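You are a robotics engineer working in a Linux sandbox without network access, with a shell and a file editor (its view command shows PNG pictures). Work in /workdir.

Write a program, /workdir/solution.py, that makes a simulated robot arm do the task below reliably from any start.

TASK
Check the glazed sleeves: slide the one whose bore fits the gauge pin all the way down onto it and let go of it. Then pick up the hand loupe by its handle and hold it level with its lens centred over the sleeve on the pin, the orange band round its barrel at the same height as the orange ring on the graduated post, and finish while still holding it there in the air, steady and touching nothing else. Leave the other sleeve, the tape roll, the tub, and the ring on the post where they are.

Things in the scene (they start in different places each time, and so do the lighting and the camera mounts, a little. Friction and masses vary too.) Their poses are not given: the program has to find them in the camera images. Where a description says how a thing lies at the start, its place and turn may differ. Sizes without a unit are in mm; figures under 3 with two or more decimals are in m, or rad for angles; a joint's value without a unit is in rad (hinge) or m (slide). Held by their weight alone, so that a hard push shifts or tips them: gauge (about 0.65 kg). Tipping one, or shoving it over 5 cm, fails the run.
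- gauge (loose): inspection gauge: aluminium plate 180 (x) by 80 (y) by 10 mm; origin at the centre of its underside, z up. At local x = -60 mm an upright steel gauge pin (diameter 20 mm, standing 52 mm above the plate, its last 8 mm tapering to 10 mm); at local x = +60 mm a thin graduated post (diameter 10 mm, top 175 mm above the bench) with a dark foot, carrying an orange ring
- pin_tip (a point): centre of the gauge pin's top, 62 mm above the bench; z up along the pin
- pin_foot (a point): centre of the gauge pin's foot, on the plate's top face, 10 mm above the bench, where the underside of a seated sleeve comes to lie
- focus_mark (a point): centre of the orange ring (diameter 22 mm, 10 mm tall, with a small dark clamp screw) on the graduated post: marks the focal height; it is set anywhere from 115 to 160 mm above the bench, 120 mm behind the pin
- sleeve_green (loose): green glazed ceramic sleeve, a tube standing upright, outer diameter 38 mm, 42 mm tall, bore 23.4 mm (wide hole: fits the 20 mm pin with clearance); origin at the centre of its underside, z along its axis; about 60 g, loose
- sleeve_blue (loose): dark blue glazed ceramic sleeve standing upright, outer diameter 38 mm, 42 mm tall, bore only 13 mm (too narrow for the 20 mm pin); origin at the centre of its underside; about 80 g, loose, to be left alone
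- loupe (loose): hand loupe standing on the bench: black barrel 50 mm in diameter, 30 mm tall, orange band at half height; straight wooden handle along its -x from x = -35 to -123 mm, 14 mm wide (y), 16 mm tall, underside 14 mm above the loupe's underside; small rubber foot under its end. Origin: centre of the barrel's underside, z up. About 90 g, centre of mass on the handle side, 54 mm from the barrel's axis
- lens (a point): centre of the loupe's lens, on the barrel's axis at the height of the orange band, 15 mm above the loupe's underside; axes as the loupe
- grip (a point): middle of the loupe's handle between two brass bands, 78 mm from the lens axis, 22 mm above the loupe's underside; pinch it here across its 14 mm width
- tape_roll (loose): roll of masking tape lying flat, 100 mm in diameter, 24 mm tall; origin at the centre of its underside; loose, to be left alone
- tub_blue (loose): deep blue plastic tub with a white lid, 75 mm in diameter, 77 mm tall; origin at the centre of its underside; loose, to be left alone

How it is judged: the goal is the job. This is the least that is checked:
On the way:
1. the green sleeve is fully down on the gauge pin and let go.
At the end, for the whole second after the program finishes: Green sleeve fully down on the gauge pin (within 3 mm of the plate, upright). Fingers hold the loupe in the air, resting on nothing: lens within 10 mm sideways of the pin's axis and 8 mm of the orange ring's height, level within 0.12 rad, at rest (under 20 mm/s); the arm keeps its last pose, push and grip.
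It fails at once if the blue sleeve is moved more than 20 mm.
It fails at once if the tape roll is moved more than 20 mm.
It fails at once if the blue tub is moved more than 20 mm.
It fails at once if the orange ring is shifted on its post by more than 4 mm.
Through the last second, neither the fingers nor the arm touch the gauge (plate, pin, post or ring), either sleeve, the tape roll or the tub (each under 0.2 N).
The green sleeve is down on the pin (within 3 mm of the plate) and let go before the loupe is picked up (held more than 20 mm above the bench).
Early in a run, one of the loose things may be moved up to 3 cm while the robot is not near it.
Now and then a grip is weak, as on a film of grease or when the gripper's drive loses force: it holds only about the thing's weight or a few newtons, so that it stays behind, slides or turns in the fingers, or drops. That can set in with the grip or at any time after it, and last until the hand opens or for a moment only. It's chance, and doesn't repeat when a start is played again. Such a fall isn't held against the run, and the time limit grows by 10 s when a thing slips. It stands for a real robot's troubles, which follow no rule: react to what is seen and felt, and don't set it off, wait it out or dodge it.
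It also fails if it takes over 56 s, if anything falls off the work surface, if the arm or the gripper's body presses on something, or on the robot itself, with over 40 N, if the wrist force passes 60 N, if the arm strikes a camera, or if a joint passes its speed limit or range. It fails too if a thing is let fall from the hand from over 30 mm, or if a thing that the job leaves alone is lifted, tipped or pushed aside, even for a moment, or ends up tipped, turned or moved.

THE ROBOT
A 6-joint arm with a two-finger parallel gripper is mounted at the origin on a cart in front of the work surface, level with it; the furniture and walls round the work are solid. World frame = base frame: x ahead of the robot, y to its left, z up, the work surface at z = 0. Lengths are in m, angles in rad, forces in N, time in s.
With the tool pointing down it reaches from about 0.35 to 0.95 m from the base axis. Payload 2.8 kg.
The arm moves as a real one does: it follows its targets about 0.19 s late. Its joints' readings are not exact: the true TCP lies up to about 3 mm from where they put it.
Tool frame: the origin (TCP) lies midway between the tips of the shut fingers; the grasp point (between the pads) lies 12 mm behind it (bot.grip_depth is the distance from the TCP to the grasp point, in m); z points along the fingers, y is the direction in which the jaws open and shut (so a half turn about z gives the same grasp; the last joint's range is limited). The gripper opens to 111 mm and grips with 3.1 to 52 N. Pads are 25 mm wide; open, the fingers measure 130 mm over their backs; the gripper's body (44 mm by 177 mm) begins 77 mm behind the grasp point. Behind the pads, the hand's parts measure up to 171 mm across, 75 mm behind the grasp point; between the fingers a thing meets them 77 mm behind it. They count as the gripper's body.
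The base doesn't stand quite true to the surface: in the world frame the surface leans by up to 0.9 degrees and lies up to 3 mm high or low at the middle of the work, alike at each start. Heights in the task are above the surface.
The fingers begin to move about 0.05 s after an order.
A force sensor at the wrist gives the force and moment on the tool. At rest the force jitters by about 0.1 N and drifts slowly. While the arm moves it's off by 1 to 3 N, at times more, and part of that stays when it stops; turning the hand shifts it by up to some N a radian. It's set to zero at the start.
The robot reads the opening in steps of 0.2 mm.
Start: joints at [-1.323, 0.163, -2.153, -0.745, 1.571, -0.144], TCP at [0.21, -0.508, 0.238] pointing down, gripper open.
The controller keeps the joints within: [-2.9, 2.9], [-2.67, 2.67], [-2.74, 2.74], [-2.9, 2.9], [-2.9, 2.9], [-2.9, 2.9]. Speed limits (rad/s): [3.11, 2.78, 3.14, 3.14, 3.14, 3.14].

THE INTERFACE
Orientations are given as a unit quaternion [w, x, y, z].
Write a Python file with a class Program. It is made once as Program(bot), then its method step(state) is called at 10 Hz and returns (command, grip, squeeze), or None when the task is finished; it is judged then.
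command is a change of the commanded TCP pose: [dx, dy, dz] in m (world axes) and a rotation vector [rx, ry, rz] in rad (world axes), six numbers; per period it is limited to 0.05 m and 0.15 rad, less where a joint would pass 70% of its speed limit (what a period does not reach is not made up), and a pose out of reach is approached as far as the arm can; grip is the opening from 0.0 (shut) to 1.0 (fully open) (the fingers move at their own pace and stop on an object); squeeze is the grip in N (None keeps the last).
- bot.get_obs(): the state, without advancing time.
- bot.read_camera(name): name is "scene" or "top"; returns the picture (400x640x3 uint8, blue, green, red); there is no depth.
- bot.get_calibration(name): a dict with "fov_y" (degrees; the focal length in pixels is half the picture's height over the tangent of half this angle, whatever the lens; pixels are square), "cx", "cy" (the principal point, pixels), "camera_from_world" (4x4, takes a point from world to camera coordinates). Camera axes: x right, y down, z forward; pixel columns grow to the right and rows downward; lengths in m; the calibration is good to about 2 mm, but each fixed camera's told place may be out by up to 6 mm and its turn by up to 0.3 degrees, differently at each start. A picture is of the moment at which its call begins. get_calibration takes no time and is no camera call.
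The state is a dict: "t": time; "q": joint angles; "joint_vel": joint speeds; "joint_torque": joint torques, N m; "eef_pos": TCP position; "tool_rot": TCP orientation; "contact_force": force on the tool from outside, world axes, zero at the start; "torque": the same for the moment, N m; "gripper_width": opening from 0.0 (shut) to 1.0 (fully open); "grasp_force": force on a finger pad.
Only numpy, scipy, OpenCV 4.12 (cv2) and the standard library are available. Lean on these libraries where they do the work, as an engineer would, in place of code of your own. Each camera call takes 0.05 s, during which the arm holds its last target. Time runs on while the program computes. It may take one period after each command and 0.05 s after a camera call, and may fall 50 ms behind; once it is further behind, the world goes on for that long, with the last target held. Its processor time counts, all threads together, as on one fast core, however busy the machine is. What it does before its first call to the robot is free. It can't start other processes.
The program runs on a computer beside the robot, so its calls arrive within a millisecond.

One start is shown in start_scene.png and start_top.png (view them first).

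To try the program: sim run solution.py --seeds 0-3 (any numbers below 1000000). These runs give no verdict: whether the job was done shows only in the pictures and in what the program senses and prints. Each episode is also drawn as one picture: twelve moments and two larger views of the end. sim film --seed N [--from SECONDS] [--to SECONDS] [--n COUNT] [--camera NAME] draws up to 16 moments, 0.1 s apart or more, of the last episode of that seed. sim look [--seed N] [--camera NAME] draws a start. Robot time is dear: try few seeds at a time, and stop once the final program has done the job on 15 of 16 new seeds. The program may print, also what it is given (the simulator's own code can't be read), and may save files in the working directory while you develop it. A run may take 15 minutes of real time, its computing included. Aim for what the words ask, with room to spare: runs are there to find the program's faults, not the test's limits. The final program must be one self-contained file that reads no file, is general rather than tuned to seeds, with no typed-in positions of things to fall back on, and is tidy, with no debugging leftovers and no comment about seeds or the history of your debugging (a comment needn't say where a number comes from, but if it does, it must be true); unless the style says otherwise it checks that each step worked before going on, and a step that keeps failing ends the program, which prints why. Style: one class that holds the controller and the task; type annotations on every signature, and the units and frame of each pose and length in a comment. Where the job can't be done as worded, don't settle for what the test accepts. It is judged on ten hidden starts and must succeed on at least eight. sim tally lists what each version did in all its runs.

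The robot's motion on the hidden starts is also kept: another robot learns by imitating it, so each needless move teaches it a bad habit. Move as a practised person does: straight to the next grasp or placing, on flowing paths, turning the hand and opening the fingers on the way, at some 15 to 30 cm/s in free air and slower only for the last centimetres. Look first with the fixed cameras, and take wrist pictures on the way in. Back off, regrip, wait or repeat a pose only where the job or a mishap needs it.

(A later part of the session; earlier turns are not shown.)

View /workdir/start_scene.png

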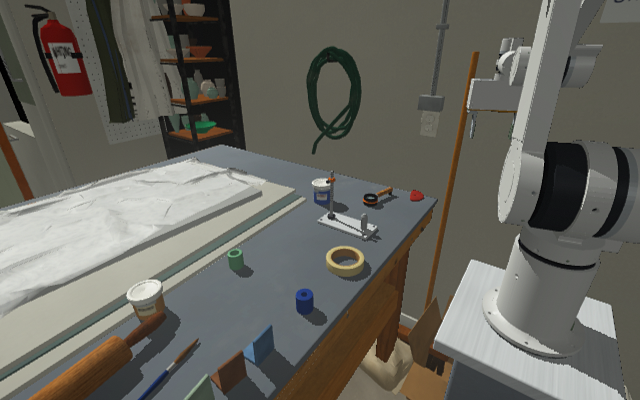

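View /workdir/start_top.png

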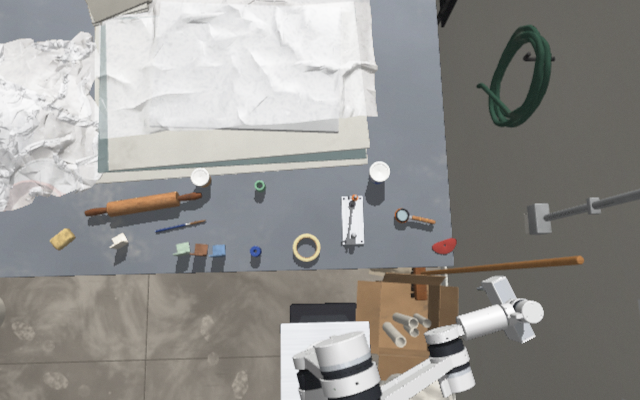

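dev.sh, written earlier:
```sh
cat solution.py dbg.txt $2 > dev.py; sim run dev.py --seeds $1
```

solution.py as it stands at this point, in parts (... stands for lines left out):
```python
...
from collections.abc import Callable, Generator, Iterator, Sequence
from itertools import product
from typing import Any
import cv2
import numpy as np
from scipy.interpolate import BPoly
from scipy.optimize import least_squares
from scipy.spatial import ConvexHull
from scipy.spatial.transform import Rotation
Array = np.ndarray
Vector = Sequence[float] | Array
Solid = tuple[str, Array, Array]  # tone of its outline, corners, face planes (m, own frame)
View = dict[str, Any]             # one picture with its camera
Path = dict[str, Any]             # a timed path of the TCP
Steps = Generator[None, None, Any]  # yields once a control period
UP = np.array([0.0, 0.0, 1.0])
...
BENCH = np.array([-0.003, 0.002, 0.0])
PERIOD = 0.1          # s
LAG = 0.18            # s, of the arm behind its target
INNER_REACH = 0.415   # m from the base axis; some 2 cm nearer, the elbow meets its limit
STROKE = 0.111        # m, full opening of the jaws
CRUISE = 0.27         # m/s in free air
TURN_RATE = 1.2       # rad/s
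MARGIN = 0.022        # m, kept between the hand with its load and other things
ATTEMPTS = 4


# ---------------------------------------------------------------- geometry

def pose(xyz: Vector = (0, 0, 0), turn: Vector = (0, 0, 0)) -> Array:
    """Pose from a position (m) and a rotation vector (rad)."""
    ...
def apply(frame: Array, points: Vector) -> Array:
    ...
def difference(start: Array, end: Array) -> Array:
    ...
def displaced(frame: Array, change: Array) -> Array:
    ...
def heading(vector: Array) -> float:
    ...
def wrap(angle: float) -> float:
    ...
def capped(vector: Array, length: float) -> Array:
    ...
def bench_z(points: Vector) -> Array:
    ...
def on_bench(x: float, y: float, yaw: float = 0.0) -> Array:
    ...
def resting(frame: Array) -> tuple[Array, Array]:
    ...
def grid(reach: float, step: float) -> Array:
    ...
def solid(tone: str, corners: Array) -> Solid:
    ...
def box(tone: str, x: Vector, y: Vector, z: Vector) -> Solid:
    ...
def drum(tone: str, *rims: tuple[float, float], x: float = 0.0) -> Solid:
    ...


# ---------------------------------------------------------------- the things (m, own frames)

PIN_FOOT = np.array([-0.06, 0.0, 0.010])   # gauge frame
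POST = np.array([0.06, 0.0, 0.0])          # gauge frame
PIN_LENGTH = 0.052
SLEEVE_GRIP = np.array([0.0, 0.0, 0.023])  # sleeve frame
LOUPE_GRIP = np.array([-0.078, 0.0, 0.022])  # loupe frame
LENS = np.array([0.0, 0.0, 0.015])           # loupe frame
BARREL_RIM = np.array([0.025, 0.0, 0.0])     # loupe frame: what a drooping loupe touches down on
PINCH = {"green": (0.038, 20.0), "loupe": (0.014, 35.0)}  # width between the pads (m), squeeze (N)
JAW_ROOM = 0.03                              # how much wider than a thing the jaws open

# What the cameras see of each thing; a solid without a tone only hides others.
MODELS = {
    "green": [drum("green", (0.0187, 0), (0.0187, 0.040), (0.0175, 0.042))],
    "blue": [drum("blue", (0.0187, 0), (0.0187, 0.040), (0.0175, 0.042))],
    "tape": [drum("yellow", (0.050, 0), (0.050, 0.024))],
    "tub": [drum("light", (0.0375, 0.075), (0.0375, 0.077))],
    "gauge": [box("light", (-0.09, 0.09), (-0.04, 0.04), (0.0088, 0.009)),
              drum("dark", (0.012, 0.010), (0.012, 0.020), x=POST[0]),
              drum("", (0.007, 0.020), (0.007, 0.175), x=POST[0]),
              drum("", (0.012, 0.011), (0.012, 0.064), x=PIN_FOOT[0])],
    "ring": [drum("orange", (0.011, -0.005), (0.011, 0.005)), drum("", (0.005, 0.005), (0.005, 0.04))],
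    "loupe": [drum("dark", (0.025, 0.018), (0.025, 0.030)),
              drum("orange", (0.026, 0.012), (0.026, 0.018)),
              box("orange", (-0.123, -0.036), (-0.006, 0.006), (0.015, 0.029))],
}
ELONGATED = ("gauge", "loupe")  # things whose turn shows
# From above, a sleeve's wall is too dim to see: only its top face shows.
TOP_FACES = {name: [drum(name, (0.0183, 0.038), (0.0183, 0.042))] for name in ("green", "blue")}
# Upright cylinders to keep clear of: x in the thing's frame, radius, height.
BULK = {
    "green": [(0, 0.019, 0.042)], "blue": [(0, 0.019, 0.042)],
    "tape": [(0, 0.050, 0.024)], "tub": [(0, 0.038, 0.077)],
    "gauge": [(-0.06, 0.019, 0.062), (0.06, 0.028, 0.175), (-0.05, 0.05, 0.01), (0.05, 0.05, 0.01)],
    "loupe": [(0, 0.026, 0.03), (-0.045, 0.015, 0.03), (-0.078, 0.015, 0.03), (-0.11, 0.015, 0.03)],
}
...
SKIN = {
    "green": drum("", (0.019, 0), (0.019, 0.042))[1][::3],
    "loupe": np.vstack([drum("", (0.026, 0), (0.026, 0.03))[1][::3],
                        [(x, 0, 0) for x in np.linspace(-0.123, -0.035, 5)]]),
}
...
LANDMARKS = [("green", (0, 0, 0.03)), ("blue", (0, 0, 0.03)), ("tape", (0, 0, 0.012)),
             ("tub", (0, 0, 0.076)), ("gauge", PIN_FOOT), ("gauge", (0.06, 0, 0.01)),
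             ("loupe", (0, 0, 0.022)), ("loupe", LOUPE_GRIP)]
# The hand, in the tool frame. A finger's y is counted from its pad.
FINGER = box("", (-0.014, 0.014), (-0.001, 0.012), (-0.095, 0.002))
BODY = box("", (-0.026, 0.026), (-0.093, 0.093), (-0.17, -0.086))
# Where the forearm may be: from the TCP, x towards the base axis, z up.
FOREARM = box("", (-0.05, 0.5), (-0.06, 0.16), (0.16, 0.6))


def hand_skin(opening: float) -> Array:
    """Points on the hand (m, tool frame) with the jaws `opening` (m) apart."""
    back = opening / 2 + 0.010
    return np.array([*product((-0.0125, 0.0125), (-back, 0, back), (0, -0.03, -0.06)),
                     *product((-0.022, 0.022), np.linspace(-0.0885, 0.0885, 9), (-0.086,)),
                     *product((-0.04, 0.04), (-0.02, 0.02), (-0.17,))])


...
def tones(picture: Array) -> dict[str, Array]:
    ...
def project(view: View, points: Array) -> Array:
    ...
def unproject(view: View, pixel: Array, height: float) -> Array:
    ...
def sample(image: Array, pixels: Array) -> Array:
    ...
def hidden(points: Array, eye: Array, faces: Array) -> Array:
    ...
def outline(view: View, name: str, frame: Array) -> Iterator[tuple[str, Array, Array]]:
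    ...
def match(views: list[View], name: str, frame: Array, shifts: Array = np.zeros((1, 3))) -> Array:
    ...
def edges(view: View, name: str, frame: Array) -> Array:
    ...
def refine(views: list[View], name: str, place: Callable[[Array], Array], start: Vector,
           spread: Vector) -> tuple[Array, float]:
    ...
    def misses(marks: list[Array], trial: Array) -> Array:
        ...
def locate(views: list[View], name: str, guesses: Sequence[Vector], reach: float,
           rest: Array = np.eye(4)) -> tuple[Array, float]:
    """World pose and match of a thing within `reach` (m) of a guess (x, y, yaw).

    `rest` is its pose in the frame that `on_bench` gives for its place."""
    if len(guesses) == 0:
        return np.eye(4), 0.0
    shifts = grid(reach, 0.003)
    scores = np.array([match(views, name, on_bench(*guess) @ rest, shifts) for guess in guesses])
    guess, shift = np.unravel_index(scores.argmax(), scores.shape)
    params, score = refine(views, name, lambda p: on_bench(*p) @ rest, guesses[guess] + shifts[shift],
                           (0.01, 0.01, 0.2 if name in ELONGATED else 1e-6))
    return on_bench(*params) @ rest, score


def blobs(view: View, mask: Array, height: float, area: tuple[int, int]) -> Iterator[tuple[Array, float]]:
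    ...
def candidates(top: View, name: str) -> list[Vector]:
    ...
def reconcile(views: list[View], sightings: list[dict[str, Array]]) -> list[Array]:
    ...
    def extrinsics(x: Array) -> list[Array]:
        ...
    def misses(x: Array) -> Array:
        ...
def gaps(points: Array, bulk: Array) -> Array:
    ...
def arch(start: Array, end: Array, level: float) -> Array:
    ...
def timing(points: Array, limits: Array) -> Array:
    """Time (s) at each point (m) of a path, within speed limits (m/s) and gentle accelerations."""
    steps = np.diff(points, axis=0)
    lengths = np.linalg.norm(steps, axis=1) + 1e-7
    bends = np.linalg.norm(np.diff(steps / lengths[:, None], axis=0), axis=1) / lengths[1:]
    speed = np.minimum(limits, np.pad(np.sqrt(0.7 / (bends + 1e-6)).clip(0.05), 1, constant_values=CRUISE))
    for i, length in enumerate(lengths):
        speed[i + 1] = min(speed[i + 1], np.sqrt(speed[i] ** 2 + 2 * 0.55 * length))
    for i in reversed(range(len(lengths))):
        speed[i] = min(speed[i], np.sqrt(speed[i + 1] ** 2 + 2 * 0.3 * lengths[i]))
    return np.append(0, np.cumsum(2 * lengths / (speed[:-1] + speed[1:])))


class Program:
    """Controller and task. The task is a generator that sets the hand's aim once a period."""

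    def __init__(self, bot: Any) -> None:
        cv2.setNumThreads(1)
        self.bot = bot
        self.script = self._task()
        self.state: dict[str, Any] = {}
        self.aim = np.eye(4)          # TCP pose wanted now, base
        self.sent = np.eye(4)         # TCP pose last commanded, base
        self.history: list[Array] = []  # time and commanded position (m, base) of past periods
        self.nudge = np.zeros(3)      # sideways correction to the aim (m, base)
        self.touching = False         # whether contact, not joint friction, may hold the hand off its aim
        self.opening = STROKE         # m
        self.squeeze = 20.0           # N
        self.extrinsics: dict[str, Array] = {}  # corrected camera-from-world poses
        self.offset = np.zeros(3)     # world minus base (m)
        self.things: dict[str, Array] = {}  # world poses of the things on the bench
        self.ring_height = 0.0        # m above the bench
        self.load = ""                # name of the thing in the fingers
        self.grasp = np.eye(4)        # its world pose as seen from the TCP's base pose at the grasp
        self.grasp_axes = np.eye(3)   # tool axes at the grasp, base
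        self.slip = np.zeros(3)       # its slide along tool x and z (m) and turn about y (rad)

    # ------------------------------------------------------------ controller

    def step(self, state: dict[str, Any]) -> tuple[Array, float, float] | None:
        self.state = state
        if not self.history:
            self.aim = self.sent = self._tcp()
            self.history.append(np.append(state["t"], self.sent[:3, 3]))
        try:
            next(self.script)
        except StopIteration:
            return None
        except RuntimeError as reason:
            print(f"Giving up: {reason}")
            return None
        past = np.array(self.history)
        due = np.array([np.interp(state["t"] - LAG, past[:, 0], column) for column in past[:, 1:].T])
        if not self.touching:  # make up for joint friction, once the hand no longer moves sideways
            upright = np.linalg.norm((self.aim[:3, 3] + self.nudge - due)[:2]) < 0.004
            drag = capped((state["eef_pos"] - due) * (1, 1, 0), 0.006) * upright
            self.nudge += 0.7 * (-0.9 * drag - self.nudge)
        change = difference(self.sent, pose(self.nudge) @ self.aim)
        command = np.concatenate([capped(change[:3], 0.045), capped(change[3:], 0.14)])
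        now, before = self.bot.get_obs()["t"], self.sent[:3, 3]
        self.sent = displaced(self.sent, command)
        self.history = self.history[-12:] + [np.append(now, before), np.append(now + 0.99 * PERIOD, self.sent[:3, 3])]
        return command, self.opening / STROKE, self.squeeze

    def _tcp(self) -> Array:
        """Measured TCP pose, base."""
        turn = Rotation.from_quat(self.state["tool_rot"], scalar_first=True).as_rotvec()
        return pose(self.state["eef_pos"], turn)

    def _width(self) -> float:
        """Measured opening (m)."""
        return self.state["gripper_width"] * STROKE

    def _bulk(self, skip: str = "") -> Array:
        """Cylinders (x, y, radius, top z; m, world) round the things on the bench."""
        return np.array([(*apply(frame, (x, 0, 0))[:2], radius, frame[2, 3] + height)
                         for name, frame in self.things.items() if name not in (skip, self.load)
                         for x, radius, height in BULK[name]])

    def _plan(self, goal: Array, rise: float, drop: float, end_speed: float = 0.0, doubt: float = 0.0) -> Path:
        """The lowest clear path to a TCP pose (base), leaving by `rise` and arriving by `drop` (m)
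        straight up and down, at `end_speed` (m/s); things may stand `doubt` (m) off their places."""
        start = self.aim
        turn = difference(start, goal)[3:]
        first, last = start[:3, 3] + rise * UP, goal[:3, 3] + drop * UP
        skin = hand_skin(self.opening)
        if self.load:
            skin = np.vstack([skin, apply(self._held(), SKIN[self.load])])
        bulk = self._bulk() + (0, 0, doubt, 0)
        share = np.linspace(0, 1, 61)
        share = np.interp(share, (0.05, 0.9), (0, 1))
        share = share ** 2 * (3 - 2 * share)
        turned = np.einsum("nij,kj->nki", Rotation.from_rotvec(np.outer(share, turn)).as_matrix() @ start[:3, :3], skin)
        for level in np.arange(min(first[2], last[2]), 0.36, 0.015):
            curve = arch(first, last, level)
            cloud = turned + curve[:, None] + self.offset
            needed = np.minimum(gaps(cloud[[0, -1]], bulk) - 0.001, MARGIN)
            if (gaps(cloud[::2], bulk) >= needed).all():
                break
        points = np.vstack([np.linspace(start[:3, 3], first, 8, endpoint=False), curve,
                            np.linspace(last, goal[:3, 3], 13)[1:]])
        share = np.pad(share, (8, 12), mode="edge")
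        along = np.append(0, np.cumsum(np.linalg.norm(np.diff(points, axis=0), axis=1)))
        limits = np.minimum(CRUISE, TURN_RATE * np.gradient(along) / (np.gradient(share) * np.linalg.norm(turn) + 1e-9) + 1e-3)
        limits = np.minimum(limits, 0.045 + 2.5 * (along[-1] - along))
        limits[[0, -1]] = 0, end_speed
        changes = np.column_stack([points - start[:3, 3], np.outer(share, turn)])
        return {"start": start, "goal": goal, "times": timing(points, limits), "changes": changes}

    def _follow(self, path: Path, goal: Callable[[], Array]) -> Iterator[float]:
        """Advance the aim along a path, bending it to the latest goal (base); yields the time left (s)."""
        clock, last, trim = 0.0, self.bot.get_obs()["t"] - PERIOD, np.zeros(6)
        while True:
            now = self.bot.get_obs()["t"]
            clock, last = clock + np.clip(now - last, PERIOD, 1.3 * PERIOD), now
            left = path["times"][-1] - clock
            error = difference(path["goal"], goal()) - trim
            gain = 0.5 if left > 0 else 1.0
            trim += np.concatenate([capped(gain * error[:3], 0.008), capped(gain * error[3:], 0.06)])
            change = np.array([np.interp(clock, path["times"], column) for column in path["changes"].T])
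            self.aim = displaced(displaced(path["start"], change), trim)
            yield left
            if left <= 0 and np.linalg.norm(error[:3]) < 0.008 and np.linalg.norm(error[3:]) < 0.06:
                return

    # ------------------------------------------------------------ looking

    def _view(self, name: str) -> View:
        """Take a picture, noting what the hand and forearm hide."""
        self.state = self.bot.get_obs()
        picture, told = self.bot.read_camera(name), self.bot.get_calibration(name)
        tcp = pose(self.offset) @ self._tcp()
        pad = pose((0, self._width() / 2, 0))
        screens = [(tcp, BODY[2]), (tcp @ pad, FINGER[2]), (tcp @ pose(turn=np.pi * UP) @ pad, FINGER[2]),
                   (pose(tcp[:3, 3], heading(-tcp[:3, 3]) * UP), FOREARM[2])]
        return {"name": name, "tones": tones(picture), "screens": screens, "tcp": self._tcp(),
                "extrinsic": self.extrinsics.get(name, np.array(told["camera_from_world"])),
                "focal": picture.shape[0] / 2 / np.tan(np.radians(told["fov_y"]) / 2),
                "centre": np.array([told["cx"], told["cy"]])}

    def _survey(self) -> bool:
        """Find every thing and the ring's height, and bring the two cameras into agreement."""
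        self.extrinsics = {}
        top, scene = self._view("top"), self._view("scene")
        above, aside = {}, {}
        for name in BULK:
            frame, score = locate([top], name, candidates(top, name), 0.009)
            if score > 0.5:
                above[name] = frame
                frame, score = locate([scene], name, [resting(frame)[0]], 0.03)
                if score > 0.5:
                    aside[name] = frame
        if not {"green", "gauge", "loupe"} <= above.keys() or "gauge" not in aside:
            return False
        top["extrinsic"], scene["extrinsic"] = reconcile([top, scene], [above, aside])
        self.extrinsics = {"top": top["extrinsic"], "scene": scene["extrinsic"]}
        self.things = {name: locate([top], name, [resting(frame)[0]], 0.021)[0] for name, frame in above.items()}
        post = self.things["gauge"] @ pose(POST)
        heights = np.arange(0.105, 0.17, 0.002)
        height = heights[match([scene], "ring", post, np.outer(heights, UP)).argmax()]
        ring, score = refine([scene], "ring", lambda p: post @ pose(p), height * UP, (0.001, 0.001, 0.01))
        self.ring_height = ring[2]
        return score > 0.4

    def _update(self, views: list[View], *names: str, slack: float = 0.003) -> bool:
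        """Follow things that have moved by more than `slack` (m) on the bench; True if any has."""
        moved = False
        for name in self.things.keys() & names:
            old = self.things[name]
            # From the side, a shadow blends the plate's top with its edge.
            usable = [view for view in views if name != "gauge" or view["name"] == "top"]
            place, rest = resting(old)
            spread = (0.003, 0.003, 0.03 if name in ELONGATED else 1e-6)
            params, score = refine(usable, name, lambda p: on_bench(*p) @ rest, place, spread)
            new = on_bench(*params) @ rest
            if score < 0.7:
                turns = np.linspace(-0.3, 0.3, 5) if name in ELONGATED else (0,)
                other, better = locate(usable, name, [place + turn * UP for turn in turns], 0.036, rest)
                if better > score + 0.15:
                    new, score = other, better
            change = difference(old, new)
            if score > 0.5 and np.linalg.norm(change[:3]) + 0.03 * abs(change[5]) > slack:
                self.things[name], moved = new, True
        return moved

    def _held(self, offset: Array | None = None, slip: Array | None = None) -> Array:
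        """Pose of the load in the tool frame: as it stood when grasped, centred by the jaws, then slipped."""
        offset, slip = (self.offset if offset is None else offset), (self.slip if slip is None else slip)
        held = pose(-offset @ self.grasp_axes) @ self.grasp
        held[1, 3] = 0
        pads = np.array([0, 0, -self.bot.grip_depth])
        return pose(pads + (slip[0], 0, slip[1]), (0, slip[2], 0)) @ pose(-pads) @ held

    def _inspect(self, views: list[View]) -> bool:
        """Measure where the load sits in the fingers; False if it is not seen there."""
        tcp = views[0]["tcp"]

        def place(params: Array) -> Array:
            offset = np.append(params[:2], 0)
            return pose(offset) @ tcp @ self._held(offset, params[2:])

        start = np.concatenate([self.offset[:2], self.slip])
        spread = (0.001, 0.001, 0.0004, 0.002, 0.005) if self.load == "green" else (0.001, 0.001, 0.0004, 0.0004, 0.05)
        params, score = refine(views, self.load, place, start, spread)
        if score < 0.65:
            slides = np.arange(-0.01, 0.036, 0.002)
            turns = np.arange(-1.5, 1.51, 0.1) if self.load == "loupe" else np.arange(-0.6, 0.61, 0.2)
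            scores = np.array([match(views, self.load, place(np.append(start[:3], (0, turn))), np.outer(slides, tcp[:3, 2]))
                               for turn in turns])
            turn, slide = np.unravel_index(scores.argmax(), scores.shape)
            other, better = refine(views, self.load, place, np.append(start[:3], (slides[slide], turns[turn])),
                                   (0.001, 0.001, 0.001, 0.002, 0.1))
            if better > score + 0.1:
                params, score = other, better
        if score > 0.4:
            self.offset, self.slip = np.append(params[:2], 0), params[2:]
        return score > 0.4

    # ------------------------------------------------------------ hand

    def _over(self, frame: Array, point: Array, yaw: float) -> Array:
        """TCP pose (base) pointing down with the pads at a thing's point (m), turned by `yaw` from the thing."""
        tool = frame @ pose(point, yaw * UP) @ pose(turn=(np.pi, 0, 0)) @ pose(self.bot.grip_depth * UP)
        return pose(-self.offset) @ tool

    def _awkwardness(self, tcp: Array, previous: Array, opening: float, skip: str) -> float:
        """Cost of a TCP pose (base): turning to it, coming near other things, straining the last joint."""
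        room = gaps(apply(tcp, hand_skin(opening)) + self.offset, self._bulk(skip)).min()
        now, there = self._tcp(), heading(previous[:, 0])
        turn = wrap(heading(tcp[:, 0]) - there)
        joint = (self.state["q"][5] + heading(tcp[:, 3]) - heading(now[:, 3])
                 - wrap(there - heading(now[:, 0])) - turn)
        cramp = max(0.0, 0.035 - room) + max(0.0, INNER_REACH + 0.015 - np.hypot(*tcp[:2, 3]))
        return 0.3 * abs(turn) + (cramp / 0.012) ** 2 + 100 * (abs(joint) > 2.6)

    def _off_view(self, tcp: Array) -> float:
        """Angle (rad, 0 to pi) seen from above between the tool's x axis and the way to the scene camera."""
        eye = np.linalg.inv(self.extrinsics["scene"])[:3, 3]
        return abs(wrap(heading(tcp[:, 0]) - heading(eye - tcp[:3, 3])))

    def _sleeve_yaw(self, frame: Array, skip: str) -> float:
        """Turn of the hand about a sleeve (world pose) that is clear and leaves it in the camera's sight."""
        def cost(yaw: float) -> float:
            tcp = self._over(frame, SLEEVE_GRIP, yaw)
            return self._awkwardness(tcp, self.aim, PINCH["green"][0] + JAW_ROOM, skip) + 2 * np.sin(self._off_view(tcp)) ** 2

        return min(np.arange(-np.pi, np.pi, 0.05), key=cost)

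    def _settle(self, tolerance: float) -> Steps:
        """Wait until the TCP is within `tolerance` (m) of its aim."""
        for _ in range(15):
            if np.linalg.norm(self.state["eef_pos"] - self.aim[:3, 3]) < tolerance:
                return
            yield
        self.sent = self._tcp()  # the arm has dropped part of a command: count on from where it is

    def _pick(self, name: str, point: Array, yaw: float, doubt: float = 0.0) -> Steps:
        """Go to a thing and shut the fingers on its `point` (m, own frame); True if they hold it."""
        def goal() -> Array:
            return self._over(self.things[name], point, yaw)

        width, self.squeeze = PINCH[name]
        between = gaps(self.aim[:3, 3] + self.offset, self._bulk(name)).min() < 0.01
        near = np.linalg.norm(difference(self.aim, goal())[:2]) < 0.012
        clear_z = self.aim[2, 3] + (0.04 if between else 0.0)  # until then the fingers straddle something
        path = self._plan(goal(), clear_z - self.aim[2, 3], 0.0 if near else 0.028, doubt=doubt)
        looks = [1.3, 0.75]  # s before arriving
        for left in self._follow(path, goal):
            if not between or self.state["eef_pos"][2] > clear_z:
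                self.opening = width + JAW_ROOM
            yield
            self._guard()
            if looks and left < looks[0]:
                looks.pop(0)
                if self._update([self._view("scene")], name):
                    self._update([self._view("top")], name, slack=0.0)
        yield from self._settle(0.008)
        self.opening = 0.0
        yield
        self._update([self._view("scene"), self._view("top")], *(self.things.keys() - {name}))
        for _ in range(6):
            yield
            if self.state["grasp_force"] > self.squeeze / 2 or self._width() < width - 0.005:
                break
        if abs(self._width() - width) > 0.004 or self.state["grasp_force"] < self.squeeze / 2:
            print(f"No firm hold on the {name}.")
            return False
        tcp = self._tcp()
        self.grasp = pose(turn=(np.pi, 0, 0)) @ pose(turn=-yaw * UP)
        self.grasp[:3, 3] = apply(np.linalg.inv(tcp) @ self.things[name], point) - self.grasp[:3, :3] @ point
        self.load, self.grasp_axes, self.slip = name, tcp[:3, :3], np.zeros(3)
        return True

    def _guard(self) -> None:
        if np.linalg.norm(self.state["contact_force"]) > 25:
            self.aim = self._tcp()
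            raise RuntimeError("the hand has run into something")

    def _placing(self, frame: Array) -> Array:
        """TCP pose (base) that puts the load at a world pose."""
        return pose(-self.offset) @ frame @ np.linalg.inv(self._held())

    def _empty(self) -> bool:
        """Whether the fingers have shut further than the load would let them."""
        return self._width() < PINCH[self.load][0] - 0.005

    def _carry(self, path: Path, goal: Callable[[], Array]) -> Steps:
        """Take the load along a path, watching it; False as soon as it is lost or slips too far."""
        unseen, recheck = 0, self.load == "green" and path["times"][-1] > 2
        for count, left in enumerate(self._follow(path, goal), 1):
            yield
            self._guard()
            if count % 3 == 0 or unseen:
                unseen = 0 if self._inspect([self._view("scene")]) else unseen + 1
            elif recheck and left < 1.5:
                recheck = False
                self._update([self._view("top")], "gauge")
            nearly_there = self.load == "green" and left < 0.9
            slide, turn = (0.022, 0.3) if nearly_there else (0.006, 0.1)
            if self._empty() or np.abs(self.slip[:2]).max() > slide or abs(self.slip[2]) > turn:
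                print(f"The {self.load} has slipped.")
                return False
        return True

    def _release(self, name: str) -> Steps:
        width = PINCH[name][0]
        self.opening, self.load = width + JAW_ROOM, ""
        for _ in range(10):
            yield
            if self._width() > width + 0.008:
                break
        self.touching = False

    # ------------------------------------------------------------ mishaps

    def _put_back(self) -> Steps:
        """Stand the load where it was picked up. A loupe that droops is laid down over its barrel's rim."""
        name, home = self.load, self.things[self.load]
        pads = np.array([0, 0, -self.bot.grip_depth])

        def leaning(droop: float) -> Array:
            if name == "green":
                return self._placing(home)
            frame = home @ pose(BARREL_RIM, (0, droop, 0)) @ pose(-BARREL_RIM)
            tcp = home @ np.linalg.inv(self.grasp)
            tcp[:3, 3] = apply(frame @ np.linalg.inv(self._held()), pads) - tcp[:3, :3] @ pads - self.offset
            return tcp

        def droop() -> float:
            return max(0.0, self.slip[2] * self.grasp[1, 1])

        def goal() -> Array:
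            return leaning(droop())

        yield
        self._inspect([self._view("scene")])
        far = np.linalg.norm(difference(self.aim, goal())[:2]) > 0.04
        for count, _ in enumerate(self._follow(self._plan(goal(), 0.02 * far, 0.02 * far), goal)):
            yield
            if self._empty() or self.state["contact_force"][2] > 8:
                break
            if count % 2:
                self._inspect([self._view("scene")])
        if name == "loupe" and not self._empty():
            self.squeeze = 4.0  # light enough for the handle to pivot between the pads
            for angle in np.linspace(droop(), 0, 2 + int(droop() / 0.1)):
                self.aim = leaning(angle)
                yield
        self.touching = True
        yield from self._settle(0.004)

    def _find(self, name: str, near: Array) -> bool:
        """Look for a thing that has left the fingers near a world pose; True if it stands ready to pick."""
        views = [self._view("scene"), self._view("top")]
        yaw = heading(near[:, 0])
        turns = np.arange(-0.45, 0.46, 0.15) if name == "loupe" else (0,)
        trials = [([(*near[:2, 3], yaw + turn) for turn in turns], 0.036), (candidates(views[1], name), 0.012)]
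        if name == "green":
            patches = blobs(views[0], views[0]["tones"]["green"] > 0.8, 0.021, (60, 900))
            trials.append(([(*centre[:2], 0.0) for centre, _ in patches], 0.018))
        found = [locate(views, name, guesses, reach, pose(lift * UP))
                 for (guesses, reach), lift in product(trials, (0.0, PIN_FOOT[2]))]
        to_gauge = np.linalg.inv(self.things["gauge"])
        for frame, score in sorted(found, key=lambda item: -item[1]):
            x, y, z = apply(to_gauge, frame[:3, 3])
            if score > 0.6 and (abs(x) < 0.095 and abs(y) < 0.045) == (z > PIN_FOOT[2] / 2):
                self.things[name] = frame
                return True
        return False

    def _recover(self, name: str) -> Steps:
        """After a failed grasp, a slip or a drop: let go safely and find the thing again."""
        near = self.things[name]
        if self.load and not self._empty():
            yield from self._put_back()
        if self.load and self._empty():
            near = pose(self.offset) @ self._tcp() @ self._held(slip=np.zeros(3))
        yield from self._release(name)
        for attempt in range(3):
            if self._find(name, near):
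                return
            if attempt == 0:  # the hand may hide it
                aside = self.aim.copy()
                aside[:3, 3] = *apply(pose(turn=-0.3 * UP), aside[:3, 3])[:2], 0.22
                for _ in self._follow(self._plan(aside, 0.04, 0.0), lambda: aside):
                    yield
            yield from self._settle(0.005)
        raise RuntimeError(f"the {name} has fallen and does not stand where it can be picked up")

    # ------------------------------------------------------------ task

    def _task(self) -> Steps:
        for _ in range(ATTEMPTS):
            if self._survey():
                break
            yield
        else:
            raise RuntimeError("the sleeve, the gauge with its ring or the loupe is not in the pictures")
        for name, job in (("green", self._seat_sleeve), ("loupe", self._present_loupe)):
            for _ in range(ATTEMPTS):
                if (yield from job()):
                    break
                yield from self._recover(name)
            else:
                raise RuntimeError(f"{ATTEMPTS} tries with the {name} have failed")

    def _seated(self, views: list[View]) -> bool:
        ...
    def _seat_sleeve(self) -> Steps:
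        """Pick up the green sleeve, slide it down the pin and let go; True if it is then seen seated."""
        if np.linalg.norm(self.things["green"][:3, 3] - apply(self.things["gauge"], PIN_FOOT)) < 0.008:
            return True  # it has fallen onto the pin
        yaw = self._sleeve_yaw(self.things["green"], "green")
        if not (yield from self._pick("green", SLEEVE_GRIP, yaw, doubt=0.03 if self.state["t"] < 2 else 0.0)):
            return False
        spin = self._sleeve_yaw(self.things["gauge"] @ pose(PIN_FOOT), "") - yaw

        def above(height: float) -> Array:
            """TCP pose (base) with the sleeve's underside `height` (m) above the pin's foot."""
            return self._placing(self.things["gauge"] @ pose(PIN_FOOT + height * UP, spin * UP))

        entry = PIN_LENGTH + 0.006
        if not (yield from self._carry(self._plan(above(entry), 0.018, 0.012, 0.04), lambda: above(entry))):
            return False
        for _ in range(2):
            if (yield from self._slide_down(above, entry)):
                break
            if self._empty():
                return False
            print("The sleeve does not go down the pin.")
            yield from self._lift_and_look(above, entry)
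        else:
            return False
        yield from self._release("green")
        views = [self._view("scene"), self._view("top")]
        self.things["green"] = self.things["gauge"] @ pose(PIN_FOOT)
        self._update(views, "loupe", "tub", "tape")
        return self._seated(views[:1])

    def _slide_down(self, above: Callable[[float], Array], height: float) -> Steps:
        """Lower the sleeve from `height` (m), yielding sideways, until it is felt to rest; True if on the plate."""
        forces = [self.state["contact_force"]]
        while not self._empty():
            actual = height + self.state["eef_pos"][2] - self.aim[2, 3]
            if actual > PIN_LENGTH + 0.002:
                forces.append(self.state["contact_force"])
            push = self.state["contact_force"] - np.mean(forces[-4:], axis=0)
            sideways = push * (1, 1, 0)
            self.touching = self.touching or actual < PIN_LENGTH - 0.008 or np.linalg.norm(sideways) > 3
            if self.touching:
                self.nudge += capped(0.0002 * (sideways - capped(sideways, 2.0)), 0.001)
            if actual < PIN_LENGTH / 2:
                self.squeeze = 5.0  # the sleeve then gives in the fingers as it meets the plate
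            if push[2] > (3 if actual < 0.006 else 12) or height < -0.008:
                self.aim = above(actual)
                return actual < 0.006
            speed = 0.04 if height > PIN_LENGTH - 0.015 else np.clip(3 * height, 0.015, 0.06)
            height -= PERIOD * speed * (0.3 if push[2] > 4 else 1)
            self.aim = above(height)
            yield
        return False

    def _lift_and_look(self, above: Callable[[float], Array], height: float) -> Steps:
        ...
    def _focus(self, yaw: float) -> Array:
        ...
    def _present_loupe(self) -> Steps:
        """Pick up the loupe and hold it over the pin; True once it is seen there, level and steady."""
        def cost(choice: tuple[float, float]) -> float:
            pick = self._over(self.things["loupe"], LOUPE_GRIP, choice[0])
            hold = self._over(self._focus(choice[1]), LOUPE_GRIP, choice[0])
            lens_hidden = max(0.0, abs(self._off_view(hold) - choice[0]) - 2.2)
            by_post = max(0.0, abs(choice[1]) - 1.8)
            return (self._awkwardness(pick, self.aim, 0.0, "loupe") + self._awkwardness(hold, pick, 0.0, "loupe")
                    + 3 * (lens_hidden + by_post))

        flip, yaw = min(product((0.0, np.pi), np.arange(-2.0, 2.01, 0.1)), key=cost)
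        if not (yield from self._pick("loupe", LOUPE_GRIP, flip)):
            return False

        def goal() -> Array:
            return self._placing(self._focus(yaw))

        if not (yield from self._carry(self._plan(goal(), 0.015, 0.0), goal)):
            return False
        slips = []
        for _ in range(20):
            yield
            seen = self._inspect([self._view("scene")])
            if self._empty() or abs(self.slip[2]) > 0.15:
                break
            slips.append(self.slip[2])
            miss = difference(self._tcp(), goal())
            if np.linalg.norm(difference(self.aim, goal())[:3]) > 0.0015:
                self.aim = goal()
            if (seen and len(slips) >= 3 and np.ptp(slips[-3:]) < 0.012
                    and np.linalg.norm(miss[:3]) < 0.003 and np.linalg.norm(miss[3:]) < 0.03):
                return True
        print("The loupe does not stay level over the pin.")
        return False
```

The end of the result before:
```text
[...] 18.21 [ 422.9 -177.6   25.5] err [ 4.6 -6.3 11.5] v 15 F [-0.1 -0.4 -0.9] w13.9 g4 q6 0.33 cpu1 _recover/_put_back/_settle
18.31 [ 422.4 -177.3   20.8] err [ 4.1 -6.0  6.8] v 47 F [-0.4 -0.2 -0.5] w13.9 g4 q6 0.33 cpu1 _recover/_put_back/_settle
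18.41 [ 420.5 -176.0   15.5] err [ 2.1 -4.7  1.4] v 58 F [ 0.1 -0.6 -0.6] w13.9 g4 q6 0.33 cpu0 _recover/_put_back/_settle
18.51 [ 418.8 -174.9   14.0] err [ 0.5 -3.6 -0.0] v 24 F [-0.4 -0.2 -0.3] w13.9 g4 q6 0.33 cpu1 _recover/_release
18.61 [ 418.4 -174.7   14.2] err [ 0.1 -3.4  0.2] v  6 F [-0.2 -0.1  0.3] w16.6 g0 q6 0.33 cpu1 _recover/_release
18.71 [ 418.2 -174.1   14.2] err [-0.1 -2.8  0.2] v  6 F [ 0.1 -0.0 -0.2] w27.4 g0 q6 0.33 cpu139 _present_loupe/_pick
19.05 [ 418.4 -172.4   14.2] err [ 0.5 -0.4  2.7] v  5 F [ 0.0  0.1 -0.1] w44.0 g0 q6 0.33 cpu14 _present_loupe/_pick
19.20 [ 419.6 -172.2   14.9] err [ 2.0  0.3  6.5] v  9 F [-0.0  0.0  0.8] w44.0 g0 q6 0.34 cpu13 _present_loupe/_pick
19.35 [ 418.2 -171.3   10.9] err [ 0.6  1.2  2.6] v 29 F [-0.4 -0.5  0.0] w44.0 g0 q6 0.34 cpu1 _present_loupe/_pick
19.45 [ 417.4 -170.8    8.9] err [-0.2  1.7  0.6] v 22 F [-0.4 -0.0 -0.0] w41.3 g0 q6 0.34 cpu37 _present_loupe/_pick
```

```bash
cd /workdir; python - <<'E'
s=open('solution.py').read()
def rep(a,b):
    global s
    assert s.count(a)==1,a
    s=s.replace(a,b)
def between(a,b,new):
    global s
    i=s.index(a);j=s.index(b,i);s=s[:i]+new+s[j:]
rep('''ELONGATED = ("gauge", "loupe")  # things whose turn shows
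''','')
rep('''def hand_skin(''','''def shows_turn(name: str, frame: Array) -> bool:
    """Whether a thing at a pose looks different when turned about the vertical."""
    return name in ("gauge", "loupe") or frame[2, 2] < 0.5


def pinch(point: Vector, yaw: float, tilt: float = 0.0) -> Array:
    """Pose of the pads at a point (m) of an upright frame: pointing down, turned by `yaw`,
    and leaning so as to point `tilt` towards the frame's x."""
    return pose(point, (0, -tilt, 0)) @ pose(turn=yaw * UP) @ pose(turn=(np.pi, 0, 0))


def hand_skin(''')
rep('0.2 if name in ELONGATED else','0.2 if shows_turn(name, rest) else')
rep('0.03 if name in ELONGATED else','0.03 if shows_turn(name, old) else')
rep('5) if name in ELONGATED else','5) if shows_turn(name, old) else')
rep('''SLEEVE_GRIP = ''','''SLEEVE_MIDDLE = np.array([0.0, 0.0, 0.021])  # sleeve frame
LYING = pose((0, 0, 0.019), (np.pi / 2, 0, 0)) @ pose(-SLEEVE_MIDDLE)  # a sleeve on its side, `on_bench` frame
SLEEVE_GRIP = ''')
rep('''        return {"start": start, "goal": goal, "times": timing(points, limits), "changes": changes}''',
'''        spans = np.maximum(timing(points, limits), np.diff(share) * np.linalg.norm(turn) / (1.1 * TURN_RATE))
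        return {"start": start, "goal": goal, "times": np.append(0, np.cumsum(spans)), "changes": changes}''')
rep('''"""Time (s) at each point (m) of a path, within''','''"""Time (s) from each point (m) of a path to the next, within''')
rep('''    return np.append(0, np.cumsum(2 * lengths / (speed[:-1] + speed[1:])))''','''    return 2 * lengths / (speed[:-1] + speed[1:])''')
rep('''            if better > score + 0.1:
''','''            if better > max(0.55, score + 0.1):
''')
between('    def _over(','    def _awkwardness','''    def _over(self, pads: Array) -> Array:
        """TCP pose (base) that puts the pads at a world pose."""
        return pose(-self.offset) @ pads @ pose(self.bot.grip_depth * UP)

''')
rep('self._over(frame, SLEEVE_GRIP, yaw)','self._over(frame @ pinch(SLEEVE_GRIP, yaw))')
rep('self._over(self.things["loupe"], LOUPE_GRIP, choice[0])','self._over(self.things["loupe"] @ pinch(LOUPE_GRIP, choice[0]))')
rep('self._over(self._focus(choice[1]), LOUPE_GRIP, choice[0])','self._over(self._focus(choice[1]) @ pinch(LOUPE_GRIP, choice[0]))')
rep('self._pick("loupe", LOUPE_GRIP, flip)','self._pick("loupe", pinch(LOUPE_GRIP, flip))')
rep('self._pick("green", SLEEVE_GRIP, yaw, doubt=0.03 if self.state["t"] < 2 else 0.0)','self._pick("green", pinch(SLEEVE_GRIP, yaw), doubt=0.03)')
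between('    def _pick(','    def _placing','''    def _pick(self, name: str, pads: Array, doubt: float = 0.0) -> Steps:
        """Go to a thing and shut the fingers on it at `pads` (pose, its frame); True if they hold it firmly."""
        def goal() -> Array:
            return self._over(self.things[name] @ pads)

        width, self.squeeze = PINCH[name]
        way = difference(self.aim, goal())
        in_line = np.linalg.norm(way[:2]) < 0.012 and np.linalg.norm(way[3:]) < 0.3
        astride = not in_line and gaps(self.aim[:3, 3] + self.offset, self._bulk()).min() < 0.01
        rise = 0.04 if astride else 0.0
        clear_z = self.aim[2, 3] + rise
        looks = [] if in_line else [1.3, 0.75]  # s before arriving
        for left in self._follow(self._plan(goal(), rise, 0.0 if in_line else 0.028, doubt=doubt), goal):
            if not astride or self.state["eef_pos"][2] > clear_z - 0.005 or left < 0.6:
                self.opening = width + JAW_ROOM
            yield
            if self._blocked():
                return False
            if looks and left < looks[0]:
                looks.pop(0)
                if self._update([self._view("scene")], name):
                    self._update([self._view("top")], name, slack=0.0)
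        yield from self._settle(0.008)
        self.opening = 0.0
        yield
        self._update([self._view("scene"), self._view("top")], *(self.things.keys() - {name}))
        for _ in range(6):
            yield
            if not self._weak() or self._width() < width - 0.005:
                break
        if abs(self._width() - width) > 0.004 or self._weak():
            print(f"No firm hold on the {TITLES[name]}.")
            return False
        tcp = self._tcp()
        self.grasp = np.linalg.inv(pads)  # the jaws square the thing up about the point they pinch
        self.grasp[:3, 3] += apply(np.linalg.inv(tcp) @ self.things[name], pads[:3, 3])
        self.load, self.grasp_axes, self.slip = name, tcp[:3, :3], np.zeros(3)
        return True

    def _blocked(self) -> bool:
        """Whether the hand has run into something; if so, it gives way."""
        force = self.state["contact_force"]
        if np.linalg.norm(force) < 15:
            return False
        print("The hand has run into something.")
        self.aim = pose(capped(force, 0.008)) @ self._tcp()
        return True

    def _weak(self) -> bool:
        return self.state["grasp_force"] < 0.75 * self.squeeze

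''')
between('    def _carry(','    def _release','''    def _carry(self, path: Path, goal: Callable[[], Array]) -> Steps:
        """Take the load along a path, watching and feeling it; False as soon as it should be regripped."""
        sleeve, duration = self.load == "green", path["times"][-1]
        unseen = weak = 0
        gauge_due = sleeve and duration > 2
        for count, left in enumerate(self._follow(path, goal), 1):
            yield
            if self._blocked():
                return False
            weak = weak + 1 if self._weak() else 0
            if (count > 1 and count % 3 == 1) or weak or (sleeve and unseen):
                unseen = 0 if self._inspect([self._view("scene")]) else unseen + 1
            elif gauge_due and left < 1.5:
                gauge_due = False
                self._update([self._view("top")], "gauge")
            # Past half way, the pin is the nearest place to put a sliding sleeve.
            slide, turn = (0.022, 0.3) if sleeve and left < duration / 2 else (0.006, 0.1)
            slipped = np.abs(self.slip[:2]).max() > slide or abs(self.slip[2]) > turn
            lifting = self.state["eef_pos"][2] < path["start"][2, 3] + 0.03
            loose = weak >= 2 if lifting else weak >= 5 and not sleeve
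            if slipped or loose or self._empty() or (sleeve and unseen > 1):
                print(f"The grip on the {TITLES[self.load]} has slipped or weakened.")
                return False
        return True

''')
rep('''JAW_ROOM = ''','''TITLES = {"green": "green sleeve", "loupe": "loupe"}
JAW_ROOM = ''')
rep('''            for angle in np.linspace(droop(), 0, 2 + int(droop() / 0.1)):
                self.aim = leaning(angle)
''','''            for angle in np.linspace(0, np.pi, 3 + int(droop() / 0.08))[1:]:
                self.aim = leaning(droop() * (1 + np.cos(angle)) / 2)
''')
between('    def _find(','    # ------------------------------------------------------------ task','''    def _find(self, name: str, near: Array, least: float) -> bool:
        """Look for a thing that has left the fingers near a world pose; True if it matches by `least`."""
        views = scene, top = self._view("scene"), self._view("top")
        if name == "loupe":
            places = [resting(frame)[0] + turn * UP for frame in (near, self.things[name]) for turn in (-0.2, 0, 0.2)]
            trials = [(places, 0.036, np.eye(4)), (candidates(top, name), 0.012, np.eye(4))]
        else:
            patches = blobs(scene, scene["tones"]["green"] > 0.8, SLEEVE_MIDDLE[2], (40, 900))
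            places = [near[:3, 3] * (1, 1, 0), *candidates(top, name), *(centre * (1, 1, 0) for centre, _ in patches)]
            places = sorted(places, key=lambda place: np.linalg.norm(place[:2] - near[:2, 3]))[:4]
            turned = [place + yaw * UP for place in places for yaw in np.arange(0, np.pi, 0.3)]
            trials = [(places, 0.021, np.eye(4)), (turned, 0.012, LYING)]
        best, found = least, None
        for (guesses, reach, rest), lift in product(trials, (0.0, PIN_FOOT[2])):
            frame, score = locate(list(views), name, guesses, reach, pose(lift * UP) @ rest)
            x, y, _ = apply(np.linalg.inv(self.things["gauge"]) @ frame, SLEEVE_MIDDLE)
            if score > best and (abs(x) < 0.09 and abs(y) < 0.04) == (lift > 0):
                best, found = score, frame
        if found is not None:
            self.things[name] = found
        return found is not None

    def _recover(self, name: str) -> Steps:
        """After a failed grasp, a slip or a drop: let go safely and find the thing again."""
        near = self.things[name]
        if self.load and not self._empty():
            yield from self._put_back()
        if self.load and self._empty():
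            near = pose(self.offset) @ self._tcp() @ self._held(slip=np.zeros(3))
        yield from self._release(name)
        if self._find(name, near, 0.8):
            return
        aside = self.aim.copy()  # the hand may hide it
        aside[:3, 3] = *apply(pose(turn=-0.25 * UP), aside[:3, 3])[:2], 0.2
        for _ in self._follow(self._plan(aside, 0.04, 0.0), lambda: aside):
            yield
        for _ in range(2):
            yield from self._settle(0.005)
            if self._find(name, near, 0.6):
                return
        raise RuntimeError(f"the {TITLES[name]} has fallen and does not lie so that it can be picked up")

    def _stand_up(self) -> Steps:
        """Pinch a lying sleeve with the hand leaning one way, swing it the other, and set it on its end."""
        frame = self.things["green"]
        middle, axis = apply(frame, SLEEVE_MIDDLE), frame[:3, 2]
        inward = -axis if axis[:2] @ middle[:2] > 0 else axis  # leaning outward would sink the wrist
        centre = pose(middle, heading(inward) * UP)
        pads = min((centre @ pinch(0.003 * UP, flip, 0.95) for flip in (0.0, np.pi)),
                   key=lambda option: self._awkwardness(self._over(option), self.aim, 0.07, "green"))
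        if not (yield from self._pick("green", np.linalg.inv(frame) @ pads)):
            return
        centre = self.things["green"] @ np.linalg.inv(frame) @ centre
        swung = pose(0.006 * UP) @ centre @ pose(turn=(0, 1.42, 0)) @ np.linalg.inv(centre)
        goal = self._placing(swung @ self.things["green"])
        for _ in self._follow(self._plan(goal, 0.025, 0.02), lambda: goal):
            yield
            if self._empty() or self._blocked():
                return
        yield from self._settle(0.003)
        yield from self._release("green")

''')
rep('''tries with the {name} have''','''tries with the {TITLES[name]} have''')
rep('ATTEMPTS = 4','ATTEMPTS = 5')
rep('''        yaw = self._sleeve_yaw(self.things["green"], "green")
''','''        if self.things["green"][2, 2] < 0.5:
            print("The green sleeve lies on its side.")
            yield from self._stand_up()
            return False
        yaw = self._sleeve_yaw(self.things["green"], "green")
''')
rep('''            if actual < PIN_LENGTH / 2:
                self.squeeze = 5.0  # the sleeve then gives in the fingers as it meets the plate
            if push[2] > (3 if actual < 0.006 else 12) or''','''            self.squeeze = 8.0 if actual > PIN_LENGTH / 2 else 5.0  # light, so that a blocked sleeve gives
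            if push[2] > (3 if actual < 0.006 else 7) or''')
rep('(0.3 if push[2] > 4 else 1)','(0.3 if push[2] > 3 else 1)')
rep('''            if (seen and len(slips)''','''            if (seen and not self._weak() and len(slips)''')
open('solution.py','w').write(s)
d=open('dbg.txt').read().replace("    def _inspect(","""    def _find(s,n,near,least):
        k=len(s.PICS); r=super()._find(n,near,least)
        for v in s.PICS[k:]: v['draw'].append((n,s.things[n]))
        s.ev('find',n,r,s.things[n][:3,3]*1e3,'up',round(s.things[n][2,2],2),[round(match([v],n,s.things[n])[0],2).item() for v in s.PICS[k:]]); return r
    def _inspect(""").replace("st['grasp_force']<.8*s.squeeze","st['grasp_force']<.7*s.squeeze")
open('dbg.txt','w').write(d)
E
(cat fB.txt; echo "WHO='green';WHEN=10") > f1.txt; sh dev.sh 6 f1.txt
```

```text
seed 6: ran (19.34 s, 0.29 s of it while the program computed)
  peaks (forces smoothed over 0.04 s; joint_speed as a share of its limit): {'wrist_N': 6.54, 'joint_speed': 0.43}
  printed:
    The grip on the green sleeve has slipped or weakened.
    /workdir/data/run_1799215967135483308.pkl
    0.05 survey True {'green': [511.0, 289.0], 'blue': [424.0, 280.0], 'tape': [404.0, 22.0], 'tub': [683.0, -273.0], 'gauge': [610.0, -8.0], 'loupe': [517.0, -202.0]} ring 159.9
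    6.09 WEAK green 0.0
    7.34 find green True [547.1 141.2  -1.9] up 1.0 [1.0, 0.0]
seed 6 drawn, picture: /workdir/pics/film_31_6.png
1 run
```

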